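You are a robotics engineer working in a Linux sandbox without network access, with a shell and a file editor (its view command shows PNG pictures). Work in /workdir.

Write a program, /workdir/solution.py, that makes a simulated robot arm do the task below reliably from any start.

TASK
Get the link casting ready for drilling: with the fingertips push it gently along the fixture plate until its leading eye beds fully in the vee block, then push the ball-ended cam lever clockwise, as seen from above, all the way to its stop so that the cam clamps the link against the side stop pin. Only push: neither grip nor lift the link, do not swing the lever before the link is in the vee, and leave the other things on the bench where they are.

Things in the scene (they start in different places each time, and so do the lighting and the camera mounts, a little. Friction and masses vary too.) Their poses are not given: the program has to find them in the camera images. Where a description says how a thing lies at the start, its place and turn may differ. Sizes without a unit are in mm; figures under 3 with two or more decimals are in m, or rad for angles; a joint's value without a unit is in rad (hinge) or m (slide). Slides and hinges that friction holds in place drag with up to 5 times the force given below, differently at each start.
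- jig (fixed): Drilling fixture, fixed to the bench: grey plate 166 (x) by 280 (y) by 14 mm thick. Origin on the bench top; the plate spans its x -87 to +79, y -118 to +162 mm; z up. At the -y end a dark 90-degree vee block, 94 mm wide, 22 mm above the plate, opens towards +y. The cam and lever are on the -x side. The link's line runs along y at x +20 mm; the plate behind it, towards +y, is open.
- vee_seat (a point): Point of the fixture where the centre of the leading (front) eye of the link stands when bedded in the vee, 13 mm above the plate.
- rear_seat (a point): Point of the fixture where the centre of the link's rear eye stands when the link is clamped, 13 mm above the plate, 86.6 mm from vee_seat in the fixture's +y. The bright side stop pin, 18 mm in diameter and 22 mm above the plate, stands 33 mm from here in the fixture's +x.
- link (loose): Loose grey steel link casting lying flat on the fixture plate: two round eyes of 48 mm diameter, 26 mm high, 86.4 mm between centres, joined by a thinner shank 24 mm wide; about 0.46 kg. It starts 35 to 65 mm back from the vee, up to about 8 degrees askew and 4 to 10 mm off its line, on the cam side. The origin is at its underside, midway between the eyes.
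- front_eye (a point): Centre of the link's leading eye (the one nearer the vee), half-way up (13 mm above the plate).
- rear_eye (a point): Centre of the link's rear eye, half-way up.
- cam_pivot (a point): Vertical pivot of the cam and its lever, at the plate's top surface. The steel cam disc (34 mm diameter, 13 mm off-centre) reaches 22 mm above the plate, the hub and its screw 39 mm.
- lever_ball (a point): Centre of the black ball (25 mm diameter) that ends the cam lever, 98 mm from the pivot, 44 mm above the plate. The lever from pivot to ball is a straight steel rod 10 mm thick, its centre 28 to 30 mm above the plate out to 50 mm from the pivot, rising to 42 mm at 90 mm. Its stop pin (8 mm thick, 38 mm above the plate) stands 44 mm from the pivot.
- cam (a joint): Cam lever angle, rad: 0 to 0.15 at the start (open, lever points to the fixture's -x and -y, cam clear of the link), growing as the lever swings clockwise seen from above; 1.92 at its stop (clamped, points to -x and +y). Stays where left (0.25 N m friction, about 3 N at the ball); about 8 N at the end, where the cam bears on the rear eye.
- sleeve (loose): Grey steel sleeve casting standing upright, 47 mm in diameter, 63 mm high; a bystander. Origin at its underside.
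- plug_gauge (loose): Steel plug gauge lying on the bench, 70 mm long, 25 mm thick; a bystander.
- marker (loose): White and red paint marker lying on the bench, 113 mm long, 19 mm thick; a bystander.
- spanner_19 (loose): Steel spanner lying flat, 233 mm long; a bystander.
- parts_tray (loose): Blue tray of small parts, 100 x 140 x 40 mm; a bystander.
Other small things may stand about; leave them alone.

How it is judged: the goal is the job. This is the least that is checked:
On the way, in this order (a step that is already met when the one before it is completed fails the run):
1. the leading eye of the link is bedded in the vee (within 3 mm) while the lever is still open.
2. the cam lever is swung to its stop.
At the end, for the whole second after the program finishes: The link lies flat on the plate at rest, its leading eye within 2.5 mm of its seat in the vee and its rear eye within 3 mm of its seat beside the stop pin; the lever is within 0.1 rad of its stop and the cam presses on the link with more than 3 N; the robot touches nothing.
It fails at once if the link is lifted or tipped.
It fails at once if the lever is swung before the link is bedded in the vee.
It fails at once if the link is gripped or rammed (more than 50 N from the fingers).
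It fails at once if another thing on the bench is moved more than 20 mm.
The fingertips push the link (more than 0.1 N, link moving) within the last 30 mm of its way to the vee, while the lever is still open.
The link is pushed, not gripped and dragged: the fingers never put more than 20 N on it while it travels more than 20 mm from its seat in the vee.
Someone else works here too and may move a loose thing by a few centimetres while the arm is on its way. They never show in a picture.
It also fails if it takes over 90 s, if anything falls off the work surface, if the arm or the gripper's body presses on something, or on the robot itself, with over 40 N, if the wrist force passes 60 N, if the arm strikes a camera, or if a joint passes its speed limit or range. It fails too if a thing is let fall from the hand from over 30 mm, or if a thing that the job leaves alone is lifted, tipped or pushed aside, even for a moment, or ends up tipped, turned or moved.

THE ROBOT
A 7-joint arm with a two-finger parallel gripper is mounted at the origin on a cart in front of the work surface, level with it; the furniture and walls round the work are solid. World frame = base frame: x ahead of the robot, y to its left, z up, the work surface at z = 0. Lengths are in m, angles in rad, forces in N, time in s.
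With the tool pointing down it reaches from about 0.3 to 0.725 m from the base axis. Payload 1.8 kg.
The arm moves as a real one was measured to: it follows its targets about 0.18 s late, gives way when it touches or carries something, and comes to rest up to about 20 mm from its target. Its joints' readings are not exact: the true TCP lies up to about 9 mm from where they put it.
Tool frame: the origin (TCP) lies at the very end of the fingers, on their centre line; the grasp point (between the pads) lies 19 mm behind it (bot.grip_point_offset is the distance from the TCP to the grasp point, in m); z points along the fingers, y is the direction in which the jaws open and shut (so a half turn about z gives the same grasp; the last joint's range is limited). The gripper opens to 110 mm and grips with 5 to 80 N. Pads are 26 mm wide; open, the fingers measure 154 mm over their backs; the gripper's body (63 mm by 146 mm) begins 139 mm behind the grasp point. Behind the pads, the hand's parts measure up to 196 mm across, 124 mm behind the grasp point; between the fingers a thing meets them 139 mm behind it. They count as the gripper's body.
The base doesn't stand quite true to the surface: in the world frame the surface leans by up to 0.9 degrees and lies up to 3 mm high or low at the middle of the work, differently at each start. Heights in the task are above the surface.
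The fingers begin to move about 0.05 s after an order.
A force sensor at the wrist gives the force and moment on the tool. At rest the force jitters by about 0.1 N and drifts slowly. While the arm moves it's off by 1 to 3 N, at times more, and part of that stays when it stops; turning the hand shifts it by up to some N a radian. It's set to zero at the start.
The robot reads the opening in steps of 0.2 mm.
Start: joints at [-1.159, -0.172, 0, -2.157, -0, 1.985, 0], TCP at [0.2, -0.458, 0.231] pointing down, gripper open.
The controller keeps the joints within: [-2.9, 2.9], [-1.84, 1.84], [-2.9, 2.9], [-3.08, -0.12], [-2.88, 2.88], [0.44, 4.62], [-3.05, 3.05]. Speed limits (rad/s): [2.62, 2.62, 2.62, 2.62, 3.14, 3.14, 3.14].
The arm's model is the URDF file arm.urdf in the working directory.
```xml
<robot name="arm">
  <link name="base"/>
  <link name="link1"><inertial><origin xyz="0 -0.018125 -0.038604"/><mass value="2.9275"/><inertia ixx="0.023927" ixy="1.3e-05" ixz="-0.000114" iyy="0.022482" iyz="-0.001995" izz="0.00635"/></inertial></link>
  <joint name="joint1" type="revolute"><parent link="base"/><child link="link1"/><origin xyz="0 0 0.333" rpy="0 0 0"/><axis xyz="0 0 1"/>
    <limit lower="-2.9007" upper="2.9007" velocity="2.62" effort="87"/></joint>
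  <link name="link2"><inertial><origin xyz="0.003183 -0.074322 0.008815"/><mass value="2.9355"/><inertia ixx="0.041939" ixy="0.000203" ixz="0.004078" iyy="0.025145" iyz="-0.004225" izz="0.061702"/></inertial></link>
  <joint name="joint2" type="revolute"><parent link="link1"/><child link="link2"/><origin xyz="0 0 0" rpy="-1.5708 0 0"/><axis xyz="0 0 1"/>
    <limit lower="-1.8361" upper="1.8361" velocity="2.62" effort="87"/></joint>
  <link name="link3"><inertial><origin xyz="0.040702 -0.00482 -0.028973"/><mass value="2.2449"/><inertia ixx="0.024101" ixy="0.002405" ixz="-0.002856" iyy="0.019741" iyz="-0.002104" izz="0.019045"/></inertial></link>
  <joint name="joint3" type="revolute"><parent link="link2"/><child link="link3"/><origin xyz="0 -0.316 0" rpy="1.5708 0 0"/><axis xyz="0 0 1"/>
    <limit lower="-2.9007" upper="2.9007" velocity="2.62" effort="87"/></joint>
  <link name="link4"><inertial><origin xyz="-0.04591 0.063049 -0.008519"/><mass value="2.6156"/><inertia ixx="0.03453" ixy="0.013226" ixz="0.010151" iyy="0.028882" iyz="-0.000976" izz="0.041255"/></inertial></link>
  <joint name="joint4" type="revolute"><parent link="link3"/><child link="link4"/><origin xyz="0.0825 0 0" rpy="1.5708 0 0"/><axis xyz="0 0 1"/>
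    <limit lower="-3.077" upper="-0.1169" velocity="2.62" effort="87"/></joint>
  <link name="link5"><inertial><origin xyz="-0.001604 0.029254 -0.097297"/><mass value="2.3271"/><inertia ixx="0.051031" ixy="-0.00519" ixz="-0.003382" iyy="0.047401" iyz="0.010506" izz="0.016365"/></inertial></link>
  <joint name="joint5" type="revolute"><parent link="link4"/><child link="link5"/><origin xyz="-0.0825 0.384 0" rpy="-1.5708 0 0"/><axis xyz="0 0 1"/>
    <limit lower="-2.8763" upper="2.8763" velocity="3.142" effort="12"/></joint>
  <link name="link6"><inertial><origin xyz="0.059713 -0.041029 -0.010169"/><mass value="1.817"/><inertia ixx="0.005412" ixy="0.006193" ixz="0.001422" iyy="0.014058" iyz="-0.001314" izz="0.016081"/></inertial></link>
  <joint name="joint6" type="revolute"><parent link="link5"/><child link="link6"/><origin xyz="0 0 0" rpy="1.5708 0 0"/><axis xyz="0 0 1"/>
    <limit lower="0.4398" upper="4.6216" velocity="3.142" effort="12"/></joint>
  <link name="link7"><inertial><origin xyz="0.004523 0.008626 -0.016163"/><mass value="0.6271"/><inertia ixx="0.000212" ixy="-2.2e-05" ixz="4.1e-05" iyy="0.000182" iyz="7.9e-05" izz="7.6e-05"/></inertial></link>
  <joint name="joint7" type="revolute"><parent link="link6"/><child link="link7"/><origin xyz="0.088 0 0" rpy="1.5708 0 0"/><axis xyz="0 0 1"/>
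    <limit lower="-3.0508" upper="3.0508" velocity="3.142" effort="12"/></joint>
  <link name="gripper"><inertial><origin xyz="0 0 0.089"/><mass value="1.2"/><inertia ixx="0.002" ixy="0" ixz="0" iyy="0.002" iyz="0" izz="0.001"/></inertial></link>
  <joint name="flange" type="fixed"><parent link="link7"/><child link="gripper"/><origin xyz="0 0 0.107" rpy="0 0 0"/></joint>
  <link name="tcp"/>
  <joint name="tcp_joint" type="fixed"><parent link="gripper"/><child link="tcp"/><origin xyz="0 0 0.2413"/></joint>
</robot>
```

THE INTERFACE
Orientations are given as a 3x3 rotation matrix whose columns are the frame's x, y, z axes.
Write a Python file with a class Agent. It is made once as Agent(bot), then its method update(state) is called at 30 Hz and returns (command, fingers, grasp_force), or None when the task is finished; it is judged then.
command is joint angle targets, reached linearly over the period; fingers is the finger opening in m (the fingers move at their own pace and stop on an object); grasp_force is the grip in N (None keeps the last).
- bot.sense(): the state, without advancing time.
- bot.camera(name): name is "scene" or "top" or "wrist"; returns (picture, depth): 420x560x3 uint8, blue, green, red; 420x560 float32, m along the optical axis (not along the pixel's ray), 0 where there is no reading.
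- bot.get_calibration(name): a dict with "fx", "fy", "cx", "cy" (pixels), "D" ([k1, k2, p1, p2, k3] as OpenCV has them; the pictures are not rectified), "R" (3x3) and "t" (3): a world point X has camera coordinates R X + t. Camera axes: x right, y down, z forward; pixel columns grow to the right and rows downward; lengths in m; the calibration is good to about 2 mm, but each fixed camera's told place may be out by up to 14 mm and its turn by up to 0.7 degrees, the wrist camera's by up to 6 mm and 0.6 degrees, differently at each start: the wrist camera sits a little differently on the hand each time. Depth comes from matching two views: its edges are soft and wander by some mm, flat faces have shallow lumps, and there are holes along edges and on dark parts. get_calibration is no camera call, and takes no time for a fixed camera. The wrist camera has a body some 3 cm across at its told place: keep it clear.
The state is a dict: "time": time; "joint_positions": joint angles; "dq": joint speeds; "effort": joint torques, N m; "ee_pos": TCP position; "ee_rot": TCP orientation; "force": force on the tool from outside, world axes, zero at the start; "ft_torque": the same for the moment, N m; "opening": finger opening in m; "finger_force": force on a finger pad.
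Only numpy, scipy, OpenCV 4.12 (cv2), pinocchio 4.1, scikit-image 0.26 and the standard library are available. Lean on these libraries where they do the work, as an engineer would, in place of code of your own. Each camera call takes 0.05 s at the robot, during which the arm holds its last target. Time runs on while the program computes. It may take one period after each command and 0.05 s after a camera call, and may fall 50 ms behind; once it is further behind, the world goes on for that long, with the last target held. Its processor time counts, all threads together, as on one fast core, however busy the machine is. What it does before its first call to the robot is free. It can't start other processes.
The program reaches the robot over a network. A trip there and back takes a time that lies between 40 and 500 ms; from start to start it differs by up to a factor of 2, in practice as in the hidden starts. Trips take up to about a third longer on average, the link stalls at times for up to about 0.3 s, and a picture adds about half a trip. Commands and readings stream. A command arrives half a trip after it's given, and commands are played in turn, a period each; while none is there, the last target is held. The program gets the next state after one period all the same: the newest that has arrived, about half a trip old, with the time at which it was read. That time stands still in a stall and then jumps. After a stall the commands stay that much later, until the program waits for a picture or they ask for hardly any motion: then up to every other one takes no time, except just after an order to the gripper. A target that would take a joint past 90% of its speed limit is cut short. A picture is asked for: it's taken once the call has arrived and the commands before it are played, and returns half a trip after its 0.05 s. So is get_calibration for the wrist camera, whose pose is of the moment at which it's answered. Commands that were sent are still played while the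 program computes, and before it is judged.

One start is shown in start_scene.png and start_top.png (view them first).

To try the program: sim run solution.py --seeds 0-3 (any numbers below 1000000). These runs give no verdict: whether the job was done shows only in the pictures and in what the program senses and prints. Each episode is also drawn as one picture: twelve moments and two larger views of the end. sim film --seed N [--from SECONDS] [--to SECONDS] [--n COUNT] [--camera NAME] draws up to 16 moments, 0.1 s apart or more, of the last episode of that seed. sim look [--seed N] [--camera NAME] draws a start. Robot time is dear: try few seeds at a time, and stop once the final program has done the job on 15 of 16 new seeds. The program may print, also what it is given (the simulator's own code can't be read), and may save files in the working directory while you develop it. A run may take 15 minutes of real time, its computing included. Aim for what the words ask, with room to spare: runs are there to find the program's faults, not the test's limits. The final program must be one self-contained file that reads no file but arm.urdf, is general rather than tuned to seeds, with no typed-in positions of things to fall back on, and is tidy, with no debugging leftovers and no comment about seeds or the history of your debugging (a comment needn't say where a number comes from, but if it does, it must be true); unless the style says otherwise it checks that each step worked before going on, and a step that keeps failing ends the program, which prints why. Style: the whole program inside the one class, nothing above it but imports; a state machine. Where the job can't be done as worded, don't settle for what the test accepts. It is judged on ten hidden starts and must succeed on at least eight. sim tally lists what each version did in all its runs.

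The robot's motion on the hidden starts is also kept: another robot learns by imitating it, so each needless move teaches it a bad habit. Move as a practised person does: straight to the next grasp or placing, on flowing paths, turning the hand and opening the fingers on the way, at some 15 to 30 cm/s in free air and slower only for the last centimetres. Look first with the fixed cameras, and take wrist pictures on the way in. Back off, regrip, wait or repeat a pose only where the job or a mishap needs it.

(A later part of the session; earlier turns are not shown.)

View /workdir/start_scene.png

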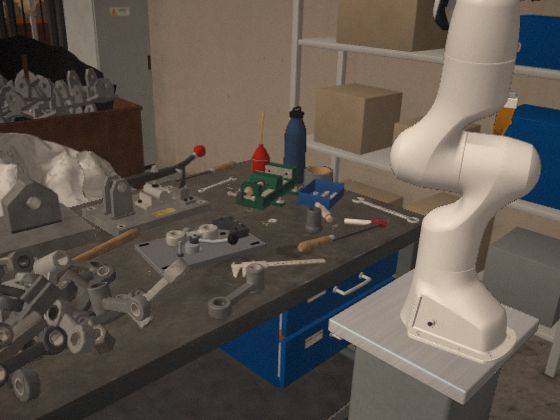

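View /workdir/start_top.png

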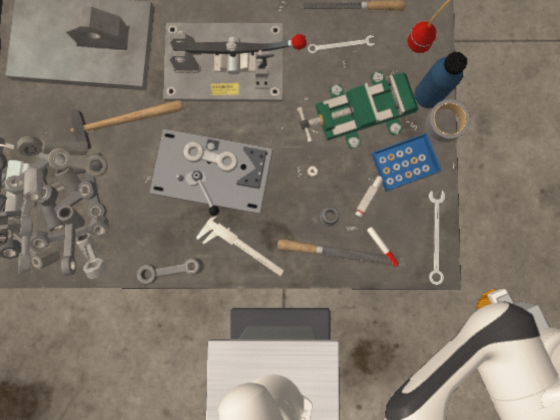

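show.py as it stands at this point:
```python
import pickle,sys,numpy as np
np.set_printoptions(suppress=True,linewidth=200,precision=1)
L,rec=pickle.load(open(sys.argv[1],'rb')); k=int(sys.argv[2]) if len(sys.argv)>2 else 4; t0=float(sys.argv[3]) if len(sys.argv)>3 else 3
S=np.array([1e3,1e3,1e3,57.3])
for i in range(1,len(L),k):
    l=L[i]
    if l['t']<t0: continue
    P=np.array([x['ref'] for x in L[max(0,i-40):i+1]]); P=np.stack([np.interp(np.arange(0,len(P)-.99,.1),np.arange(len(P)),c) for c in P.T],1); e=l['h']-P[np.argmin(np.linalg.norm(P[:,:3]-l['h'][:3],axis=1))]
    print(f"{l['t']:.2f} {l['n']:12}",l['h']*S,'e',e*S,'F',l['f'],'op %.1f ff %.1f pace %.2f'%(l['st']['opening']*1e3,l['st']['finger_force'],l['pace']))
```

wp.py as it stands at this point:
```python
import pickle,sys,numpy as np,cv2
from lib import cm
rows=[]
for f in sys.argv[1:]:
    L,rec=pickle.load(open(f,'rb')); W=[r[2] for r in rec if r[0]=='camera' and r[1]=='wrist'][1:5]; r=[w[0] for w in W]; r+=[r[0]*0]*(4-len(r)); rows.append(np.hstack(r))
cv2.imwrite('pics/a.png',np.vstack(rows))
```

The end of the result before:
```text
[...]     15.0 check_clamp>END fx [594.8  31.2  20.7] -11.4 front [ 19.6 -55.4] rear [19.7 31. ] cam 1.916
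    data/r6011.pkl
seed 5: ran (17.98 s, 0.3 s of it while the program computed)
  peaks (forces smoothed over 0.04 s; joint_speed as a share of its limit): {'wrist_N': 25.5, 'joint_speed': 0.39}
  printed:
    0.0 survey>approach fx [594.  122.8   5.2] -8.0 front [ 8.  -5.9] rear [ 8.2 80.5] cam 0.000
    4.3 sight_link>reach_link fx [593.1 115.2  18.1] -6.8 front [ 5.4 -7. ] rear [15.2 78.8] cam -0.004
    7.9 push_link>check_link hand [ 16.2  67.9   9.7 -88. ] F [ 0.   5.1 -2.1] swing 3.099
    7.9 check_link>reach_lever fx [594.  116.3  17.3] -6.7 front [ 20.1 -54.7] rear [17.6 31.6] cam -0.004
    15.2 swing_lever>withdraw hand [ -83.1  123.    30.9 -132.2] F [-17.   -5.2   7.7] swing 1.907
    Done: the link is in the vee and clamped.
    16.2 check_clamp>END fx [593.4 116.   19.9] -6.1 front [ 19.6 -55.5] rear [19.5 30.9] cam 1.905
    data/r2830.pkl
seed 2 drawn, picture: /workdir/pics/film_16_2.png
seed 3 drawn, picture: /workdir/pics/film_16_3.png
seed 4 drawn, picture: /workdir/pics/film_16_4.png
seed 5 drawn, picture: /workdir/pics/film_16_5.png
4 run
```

```bash
cd /workdir; python show.py data/r2830.pkl 3 3.7; python wp.py data/r5776.pkl data/r9081.pkl data/r6011.pkl data/r2830.pkl
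```

View /workdir/pics/a.png

```text
3.81 approach     [-22.3  21.9 112.  -86.3] e [ 4.4 -2.1 -0.   0.1] F [ 0.7  0.2 -0.5] op 20.0 ff 0.0 pace 1.00
3.91 approach     [-12.4  45.7 107.2 -87.2] e [ 4.2 -2.2 -0.4  0.1] F [ 0.9  0.5 -0.8] op 20.0 ff 0.0 pace 1.00
4.01 approach     [ -4.8  65.1 102.7 -88. ] e [ 4.  -1.7 -1.3  0.2] F [ 1.2  0.8 -0.3] op 20.0 ff 0.0 pace 1.00
4.11 approach     [  1.   80.1  99.2 -88.7] e [ 3.8 -1.6 -1.8  0.1] F [ 0.7  0.6 -0.1] op 20.0 ff 0.0 pace 1.00
4.21 approach     [  4.8  91.3  96.9 -89.2] e [ 3.3 -1.7 -1.8  0.1] F [ 0.8  0.5 -0. ] op 20.0 ff 0.0 pace 1.00
4.62 reach_link   [  9.8 108.3  82.9 -90.6] e [-0.4 -6.5 -4.   0.3] F [-0.  -0.2  0.1] op 20.0 ff 0.0 pace 1.00
4.73 reach_link   [  9.8 108.4  83.  -90.6] e [-0.4 -6.4 -4.   0.3] F [-0.2 -0.3  0.1] op 20.0 ff 0.0 pace 1.00
4.82 reach_link   [  9.9 108.3  83.  -90.6] e [-0.4 -6.4 -4.   0.3] F [-0.2 -0.4  0. ] op 20.0 ff 0.0 pace 1.00
4.93 reach_link   [  9.4 108.5  82.1 -90.8] e [-1.2 -6.9 -3.8  0.1] F [-0.4 -0.5  0.7] op 20.0 ff 0.0 pace 1.00
5.03 reach_link   [  9.1 110.4  76.  -92. ] e [-3.4 -7.2 -2.1 -0. ] F [-0.8 -0.4  0.9] op 20.0 ff 0.0 pace 1.00
5.13 reach_link   [ 11.3 114.5  64.  -93.9] e [-4.2 -5.2 -1.8 -0.3] F [-0.3  0.   0.7] op 20.0 ff 0.0 pace 1.00
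5.22 reach_link   [ 14.  118.2  51.5 -95.5] e [-4.2 -3.6 -1.2 -0.3] F [-0.  -0.3 -0.1] op 20.0 ff 0.0 pace 1.00
5.33 reach_link   [ 16.  120.8  39.  -96.4] e [-3.9 -2.4 -0.3 -0.1] F [ 0.2 -0.1 -0.9] op 20.0 ff 0.0 pace 1.00
5.43 reach_link   [ 16.8 121.6  29.8 -96.4] e [-3.5 -1.8  0.   0.1] F [-0.2 -0.3 -0.9] op 20.0 ff 0.0 pace 1.00
5.53 reach_link   [ 17.6 121.6  21.7 -96.3] e [-2.6 -1.7  0.1  0.2] F [-0.2 -0.4 -0.8] op 20.0 ff 0.0 pace 1.00
5.63 reach_link   [ 18.4 121.6  15.5 -96.3] e [-1.8 -1.1  0.4  0.2] F [-0.1 -0.5 -0.9] op 20.0 ff 0.0 pace 1.00
5.73 push_link    [ 18.2 120.3  11.9 -96.3] e [-1.7 -0.3  0.7  0.2] F [-0.2 -0.1 -0.5] op 20.0 ff 0.0 pace 1.00
5.83 push_link    [ 18.3 117.3  10.5 -96.4] e [-1.2  0.1  0.4  0. ] F [-0.4 -0.4 -0. ] op 20.0 ff 0.0 pace 1.00
5.92 push_link    [ 18.5 114.4   9.8 -96.2] e [-0.8  0.  -0.2  0. ] F [-0.5  0.4  0.3] op 20.0 ff 0.5 pace 1.00
6.03 push_link    [ 19.1 111.    9.8 -95.5] e [ 0.1 -0.1 -0.2  0.4] F [-0.1  0.6 -0. ] op 20.0 ff 0.5 pace 1.00
6.13 push_link    [ 18.8 107.6   9.8 -94.6] e [ 0.3 -0.  -0.2  0.6] F [-0.2  0.6 -0.2] op 20.0 ff 0.5 pace 1.00
6.23 push_link    [ 18.2 103.7   9.7 -93.7] e [ 0.  -0.1 -0.3  0.6] F [-0.5  0.5 -0.3] op 20.0 ff 0.4 pace 1.00
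6.33 push_link    [ 17.4  99.6   9.6 -92.9] e [-0.4  0.  -0.4  0.5] F [-0.6  0.6 -0.5] op 20.0 ff 0.4 pace 1.00
6.42 push_link    [ 16.8  95.8   9.6 -92.2] e [-0.7  0.  -0.4  0.4] F [-0.4  0.7 -0.7] op 20.0 ff 0.4 pace 1.00
6.53 push_link    [ 16.3  91.4   9.5 -91.3] e [-0.7  0.1 -0.5  0.3] F [-0.1  0.5 -0.9] op 20.0 ff 0.4 pace 1.00
6.62 push_link    [ 16.   87.6   9.5 -90.5] e [-0.7  0.1 -0.5  0.2] F [-0.1  0.6 -0.7] op 20.0 ff 0.4 pace 1.00
6.73 push_link    [ 15.6  83.3   9.4 -89.6] e [-0.6  0.  -0.6  0.2] F [-0.5  0.8 -0.3] op 20.0 ff 0.9 pace 1.00
6.82 push_link    [ 15.4  80.7   9.5 -89. ] e [-0.6  0.1 -0.5  0.2] F [-0.6  0.5 -0.6] op 20.0 ff 0.6 pace 1.00
6.92 push_link    [ 14.8  77.8   9.5 -88.5] e [-1.   0.  -0.5  0.1] F [-0.6  0.8 -1.1] op 20.0 ff 0.6 pace 1.00
7.03 push_link    [ 14.5  75.7   9.5 -88.4] e [-1.1  0.1 -0.5 -0.2] F [-0.4  0.9 -1. ] op 20.0 ff 0.6 pace 1.00
7.13 push_link    [ 14.8  74.6   9.6 -88.5] e [-0.8  0.1 -0.4 -0.4] F [-0.5  1.  -0.8] op 20.0 ff 0.8 pace 1.00
7.23 push_link    [ 15.2  73.5   9.5 -88.6] e [-0.4 -0.  -0.5 -0.5] F [-0.5  1.2 -0.8] op 20.0 ff 0.8 pace 1.00
7.33 push_link    [ 15.7  72.3   9.5 -88.5] e [ 0.   0.  -0.5 -0.5] F [-0.5  1.2 -0.7] op 20.0 ff 0.8 pace 1.00
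7.43 push_link    [ 16.   70.7   9.5 -88.4] e [ 0.4  0.  -0.5 -0.3] F [-0.3  1.2 -0.6] op 20.0 ff 0.8 pace 1.00
7.53 push_link    [ 16.1  68.5   9.5 -88.2] e [ 0.3  0.  -0.5 -0.2] F [-0.3  2.3 -0.9] op 20.0 ff 1.9 pace 1.00
7.63 push_link    [ 16.4  68.3   9.7 -88.1] e [ 0.6  0.  -0.3 -0.1] F [-0.3  3.4 -1.5] op 20.0 ff 1.9 pace 1.00
7.73 push_link    [ 16.4  68.2   9.7 -88. ] e [ 0.6 -0.  -0.3 -0. ] F [-0.1  3.9 -1.7] op 20.0 ff 2.1 pace 1.00
7.83 push_link    [ 16.2  68.    9.7 -88. ] e [ 0.5 -0.  -0.3  0. ] F [-0.   4.8 -1.9] op 20.0 ff 2.6 pace 1.00
8.25 reach_lever  [ 15.1  67.9  10.5 -87.8] e [-0.6 -0.   0.5  0.2] F [-0.1  2.6 -1.4] op 20.0 ff 0.3 pace 1.00
8.35 reach_lever  [ 15.2  67.9  10.5 -87.8] e [-0.3  0.5  0.   0.3] F [-0.4  0.7 -0.6] op 20.0 ff 0.3 pace 1.00
8.44 reach_lever  [ 15.1  68.   10.5 -87.8] e [-0.3 -0.  -0.1  0.3] F [-0.4  0.4 -0.5] op 20.0 ff 0.3 pace 1.00
8.55 reach_lever  [ 15.1  68.   10.7 -87.8] e [-0.3  0.   0.1  0.3] F [-0.3  0.2 -0.6] op 20.0 ff 0.2 pace 1.00
8.65 reach_lever  [ 14.8  69.   11.9 -87.8] e [-0.6 -0.4  0.9  0.2] F [-0.2 -0.3 -0.5] op 20.0 ff 0.0 pace 1.00
8.75 reach_lever  [ 15.1  71.9  15.3 -87.8] e [-0.1 -1.4  0.9  0.1] F [-0.1 -0.7 -0.9] op 20.0 ff 0.0 pace 1.00
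8.83 reach_lever  [ 15.8  74.6  21.6 -87.8] e [ 0.6 -1.2  0.3  0.1] F [-0.1 -0.1 -1.1] op 20.0 ff 0.0 pace 1.00
8.95 reach_lever  [ 16.4  76.6  37.3 -87.8] e [ 1.2 -0.4  0.3  0.1] F [-0.2  0.3 -0.6] op 20.0 ff 0.0 pace 1.00
9.05 reach_lever  [ 15.4  75.7  52.8 -87.5] e [ 0.8 -0.5  0.2  0.1] F [-0.2  0.   0.5] op 20.0 ff 0.0 pace 1.00
9.15 reach_lever  [ 11.2  70.9  64.1 -85.3] e [ 0.1 -0.4 -0.5  0.3] F [-0.2  0.6  1.6] op 20.0 ff 0.0 pace 1.00
9.25 reach_lever  [  2.9  60.2  68.8 -80.7] e [-0.2  0.1 -0.8  0.4] F [-0.   0.4  1. ] op 16.7 ff 0.0 pace 1.00
9.28 reach_lever  [ -0.5  55.6  69.3 -78.8] e [-0.3  0.  -0.6  0.5] F [-0.7 -0.   0.4] op 15.4 ff 0.0 pace 1.00
9.44 reach_lever  [-16.5  32.1  70.2 -69.4] e [ 0.5 -0.4  0.1  0.5] F [-0.8 -0.1  0.1] op 14.1 ff 0.0 pace 1.00
9.55 reach_lever  [-26.8  18.   71.2 -65.3] e [ 0.5 -0.3  1.  -1.1] F [-0.9 -1.6 -0.5] op 14.1 ff 0.0 pace 1.00
9.65 reach_lever  [-33.6  10.7  72.3 -62.3] e [-0.4  0.6  2.1 -1.4] F [-0.1 -0.7  0.4] op 14.1 ff 0.0 pace 1.00
9.75 reach_lever  [-40.7   2.9  72.1 -57.5] e [-1.5  1.1  2.   0. ] F [0.3 0.  0.4] op 14.1 ff 0.0 pace 1.00
9.85 reach_lever  [-49.3  -8.8  71.2 -52. ] e [-1.6  1.   1.   0.8] F [-0.2 -0.1  0.2] op 14.1 ff 0.0 pace 1.00
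9.93 reach_lever  [-57.  -20.7  70.1 -47.1] e [-1.   0.6  0.1  1.1] F [-0.9 -0.  -0. ] op 14.1 ff 0.0 pace 1.00
10.05 reach_lever  [-66.3 -35.4  67.3 -41.8] e [-0.   0.  -0.5  0.7] F [-1.2 -1.3  0.8] op 14.1 ff 0.0 pace 1.00
10.15 reach_lever  [-70.3 -41.6  62.4 -40. ] e [ 0.1 -0.8  0.1  0.3] F [-1.1 -1.5  0.5] op 14.1 ff 0.0 pace 1.00
10.25 reach_lever  [-71.5 -42.9  55.6 -39.9] e [-0.5 -1.3  0.2  0.1] F [-0.8 -1.1 -0.1] op 14.1 ff 0.0 pace 1.00
10.35 reach_lever  [-71.7 -42.9  48.6 -40. ] e [-0.7 -1.3 -0.  -0.1] F [-0.8 -0.4 -0. ] op 14.1 ff 0.0 pace 1.00
10.44 reach_lever  [-71.8 -42.9  42.1 -40.2] e [-0.8 -1.3  0.1 -0.2] F [-0.8 -0.1 -0.1] op 14.1 ff 0.0 pace 1.00
10.55 swing_lever  [-72.6 -42.4  35.8 -40.9] e [-1.2 -1.   0.1 -0.7] F [-0.6 -0.6 -0.6] op 14.1 ff 0.0 pace 1.00
10.64 swing_lever  [-74.6 -40.9  33.  -42.3] e [-1.7 -0.3  1.3 -1.1] F [-0.2 -0.4 -0.7] op 14.1 ff 0.0 pace 0.99
10.75 swing_lever  [-78.2 -38.3  31.7 -44.6] e [-0.4 -0.6  1.7 -0.1] F [-0.3 -0.3 -0.4] op 14.1 ff 0.0 pace 1.00
10.84 swing_lever  [-81.6 -36.   31.2 -46.7] e [-0.2 -0.4  1.2  0.1] F [-0.3 -0.2 -0.4] op 14.1 ff 0.1 pace 1.00
10.95 swing_lever  [-83.3 -34.5  31.4 -49.1] e [-0.1 -0.1  1.4 -1.1] F [ 1.4 -2.5 -0.9] op 14.1 ff 2.3 pace 0.97
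11.05 swing_lever  [-83.6 -34.7  31.4 -51.5] e [-0.3 -0.4  1.4 -3.4] F [ 2.2 -3.4 -0.6] op 14.1 ff 2.5 pace 0.81
11.15 swing_lever  [-84.3 -34.9  31.4 -54.1] e [-0.6 -1.   1.4 -5.7] F [ 2.9 -4.6 -0.3] op 14.1 ff 2.5 pace 0.57
11.25 swing_lever  [-87.  -33.6  31.4 -57.2] e [-1.  -1.3  1.4 -7.2] F [ 2.8 -5.2 -0.2] op 14.1 ff 2.5 pace 0.35
11.35 swing_lever  [-92.1 -29.5  31.3 -60.5] e [-1.  -1.2  1.3 -6.8] F [ 2.3 -5.6  0.2] op 14.1 ff 2.6 pace 0.26
11.45 swing_lever  [-98.2 -23.5  31.3 -63.4] e [-1.  -0.9  1.3 -5. ] F [ 1.2 -5.9  1. ] op 14.1 ff 2.7 pace 0.34
11.54 swing_lever  [-103.3  -17.6   31.3  -65.5] e [-1.  -0.8  1.3 -2.6] F [ 1.3 -5.9  0.7] op 14.1 ff 2.9 pace 0.55
11.64 swing_lever  [-107.1  -12.2   31.3  -66.9] e [-0.7 -0.5  1.3 -0.3] F [ 1.2 -5.6  1.4] op 14.1 ff 3.1 pace 0.80
11.73 swing_lever  [-108.8   -9.1   31.1  -67.8] e [-0.4 -0.3  1.1  0.7] F [ 0.6 -6.1  1.8] op 14.1 ff 3.2 pace 0.93
11.85 swing_lever  [-110.1   -6.9   30.9  -69.6] e [-0.2 -0.1  0.9  0.4] F [ 0.1 -6.8  2.8] op 14.1 ff 3.5 pace 0.92
11.95 swing_lever  [-112.    -4.4   31.   -72.5] e [-0.4 -0.3  1.  -0.7] F [-0.1 -7.2  3. ] op 14.1 ff 3.6 pace 0.78
12.05 swing_lever  [-115.     0.5   30.8  -76.7] e [-0.7 -0.3  0.8 -1.7] F [-0.5 -7.   2.6] op 14.1 ff 3.7 pace 0.60
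12.14 swing_lever  [-118.2    7.5   30.7  -81.1] e [-0.5 -0.2  0.7 -1.7] F [-1.9 -6.9  3.1] op 14.1 ff 4.0 pace 0.52
12.25 swing_lever  [-122.5   17.4   30.7  -86.1] e [-1.  -0.2  0.7 -0.7] F [-0.7 -6.3  2.4] op 14.1 ff 3.6 pace 0.59
12.35 swing_lever  [-124.9   25.9   31.2  -89.9] e [-1.  -0.2  1.1  0.6] F [-0.1 -5.3  0. ] op 14.1 ff 3.5 pace 0.74
12.45 swing_lever  [-125.8   32.2   31.   -92.7] e [-0.7 -0.1  1.   1.4] F [-0.3 -5.7  0.7] op 14.1 ff 3.7 pace 0.86
12.55 swing_lever  [-126.4   36.4   31.   -95.3] e [-0.8 -0.1  1.   1.3] F [-1.8 -6.2  1.6] op 14.1 ff 3.7 pace 0.89
12.65 swing_lever  [-127.    40.6   31.1  -98.4] e [-1.  -0.1  1.1  0.6] F [-2.3 -6.3  1.7] op 14.1 ff 3.7 pace 0.82
12.75 swing_lever  [-127.7   45.4   31.2 -102.4] e [-1.4  0.1  1.2 -0.7] F [-2.2 -6.   1.6] op 14.1 ff 3.6 pace 0.70
12.85 swing_lever  [-128.1   51.8   31.3 -107. ] e [-1.8  0.   1.3 -1.7] F [-2.6 -5.9  1.7] op 14.1 ff 3.7 pace 0.57
12.95 swing_lever  [-127.6   60.1   31.4 -111.6] e [-1.9  0.3  1.4 -1.7] F [-3.2 -5.9  1.3] op 14.1 ff 3.7 pace 0.53
13.05 swing_lever  [-126.1   69.1   31.5 -115.7] e [-1.8  0.3  1.5 -0.7] F [-3.7 -5.3  1.6] op 14.1 ff 3.7 pace 0.60
13.15 swing_lever  [-124.    76.8   31.5 -119. ] e [-1.6  0.5  1.5  0.5] F [-4.  -4.6  1.9] op 14.1 ff 3.7 pace 0.73
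13.24 swing_lever  [-122.1   82.3   31.6 -121.4] e [-1.4  0.5  1.5  1.3] F [-4.2 -4.6  2.1] op 14.1 ff 3.8 pace 0.82
13.35 swing_lever  [-120.2   87.3   31.5 -124.1] e [-1.4  0.6  1.5  1.6] F [-4.9 -4.4  2.6] op 14.1 ff 3.9 pace 0.87
13.45 swing_lever  [-118.5   91.4   31.7 -126.9] e [-1.5  0.8  1.6  1. ] F [-5.1 -4.3  2.7] op 14.1 ff 3.9 pace 0.83
13.55 swing_lever  [-116.4   95.6   31.7 -129.4] e [-1.7  1.   1.7  0.5] F [-5.8 -4.3  3.1] op 14.1 ff 4.0 pace 0.74
13.65 swing_lever  [-113.1  100.4   31.7 -131. ] e [-1.5  1.3  1.7  0.6] F [-5.9 -3.9  2.5] op 14.1 ff 3.9 pace 0.68
13.75 swing_lever  [-108.9  105.    31.5 -131.5] e [-1.4  1.3  1.4  1.1] F [-5.5 -3.9  2.2] op 14.1 ff 3.1 pace 0.68
13.85 swing_lever  [-103.8  108.6   31.  -131.5] e [-0.7  0.9  1.   1.2] F [-6.1 -3.1  3. ] op 14.1 ff 4.2 pace 0.76
13.95 swing_lever  [ -99.8  112.3   31.  -131.4] e [-1.   1.4  0.9  1.2] F [-6.4 -2.7  3.2] op 14.1 ff 4.0 pace 0.87
14.05 swing_lever  [ -96.6  114.7   30.7 -131.4] e [-1.   1.5  0.7  1.2] F [-6.7 -2.6  3.3] op 14.1 ff 4.1 pace 0.95
14.15 swing_lever  [ -94.3  116.4   30.6 -131.5] e [-1.   1.7  0.6  1.1] F [-7.2 -2.3  3.4] op 14.1 ff 4.1 pace 0.98
14.23 swing_lever  [ -93.1  117.2   30.5 -131.6] e [-1.1  1.7  0.5  1. ] F [-7.1 -2.1  3.4] op 14.1 ff 4.0 pace 0.99
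14.35 swing_lever  [ -91.5  118.1   30.6 -131.8] e [-1.1  1.7  0.6  0.9] F [-7.3 -2.   2.7] op 13.9 ff 3.8 pace 0.95
14.44 swing_lever  [ -89.7  119.2   30.6 -131.9] e [-1.   1.8  0.6  0.7] F [-7.5 -1.9  2.9] op 13.9 ff 3.8 pace 0.91
14.54 swing_lever  [ -87.7  120.4   30.6 -132. ] e [-1.1  2.   0.6  0.6] F [-8.7 -2.2  4.1] op 13.9 ff 4.7 pace 0.87
14.65 swing_lever  [ -87.1  120.8   30.7 -132.1] e [-1.1  2.1  0.7  0.6] F [-9.5 -2.7  4.4] op 13.9 ff 5.2 pace 0.79
14.74 swing_lever  [ -86.7  121.1   30.8 -132.1] e [-1.1  2.1  0.8  0.6] F [-10.2  -3.4   4.8] op 13.9 ff 5.6 pace 0.67
14.85 swing_lever  [ -86.1  121.4   30.9 -132.1] e [-1.1  2.1  0.9  0.6] F [-11.3  -3.9   5.5] op 13.9 ff 6.2 pace 0.56
14.94 swing_lever  [ -85.3  121.8   30.9 -132.1] e [-1.   2.1  0.9  0.6] F [-12.8  -4.2   5.8] op 13.9 ff 7.0 pace 0.46
15.05 swing_lever  [ -83.9  122.6   30.9 -132.2] e [-1.1  2.3  0.9  0.5] F [-15.2  -4.7   7.4] op 13.9 ff 8.5 pace 0.41
15.15 swing_lever  [ -83.1  123.    30.9 -132.2] e [ 0.  0.  0. -0.] F [-17.   -5.2   7.7] op 13.9 ff 9.2 pace 1.00
15.25 withdraw     [ -82.3  123.3   30.9 -132.3] e [ 0.7  0.3 -0.  -0. ] F [-19.1  -5.7   8.2] op 13.9 ff 10.5 pace 1.00
15.26 withdraw     [ -82.3  123.4   31.  -132.3] e [ 0.8  0.4  0.  -0. ] F [-20.3  -6.2   8.6] op 13.9 ff 10.7 pace 1.00
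15.45 withdraw     [ -81.9  123.5   31.1 -132.3] e [-0.6 -0.   0.2 -0.1] F [-23.1  -6.7   9. ] op 13.9 ff 12.5 pace 1.00
15.55 withdraw     [ -84.9  122.4   30.5 -132.3] e [-0.8  0.5 -0.8 -0.1] F [-9.1 -2.9  4.8] op 13.9 ff 1.4 pace 1.00
15.65 withdraw     [ -85.9  121.7   30.6 -132.3] e [-1.2  0.5 -1.  -0.1] F [-1.3 -0.8  0.3] op 13.9 ff 0.0 pace 1.00
15.75 withdraw     [ -87.8  119.9   31.8 -132.3] e [-1.8  0.3 -0.9 -0.2] F [-0.4 -0.4 -0.9] op 14.1 ff 0.0 pace 1.00
15.85 withdraw     [ -89.8  117.1   37.4 -131.1] e [-2.   0.8 -0.1 -0.1] F [-0.3 -0.8 -1.5] op 14.1 ff 0.0 pace 1.00
15.94 withdraw     [ -89.7  114.6   48.1 -128.4] e [-1.2  1.9  0.3  0.1] F [-1.  -0.6 -1.4] op 14.1 ff 0.0 pace 1.00
16.04 withdraw     [ -89.3  110.7   64.2 -124.1] e [-1.3  1.9  0.2  0.3] F [-0.7 -0.5 -0.7] op 14.1 ff 0.0 pace 1.00
16.15 withdraw     [ -88.4  105.9   83.6 -119.1] e [-1.4  1.5  0.3  0.3] F [-0.3 -0.9 -0. ] op 14.1 ff 0.0 pace 1.00
```

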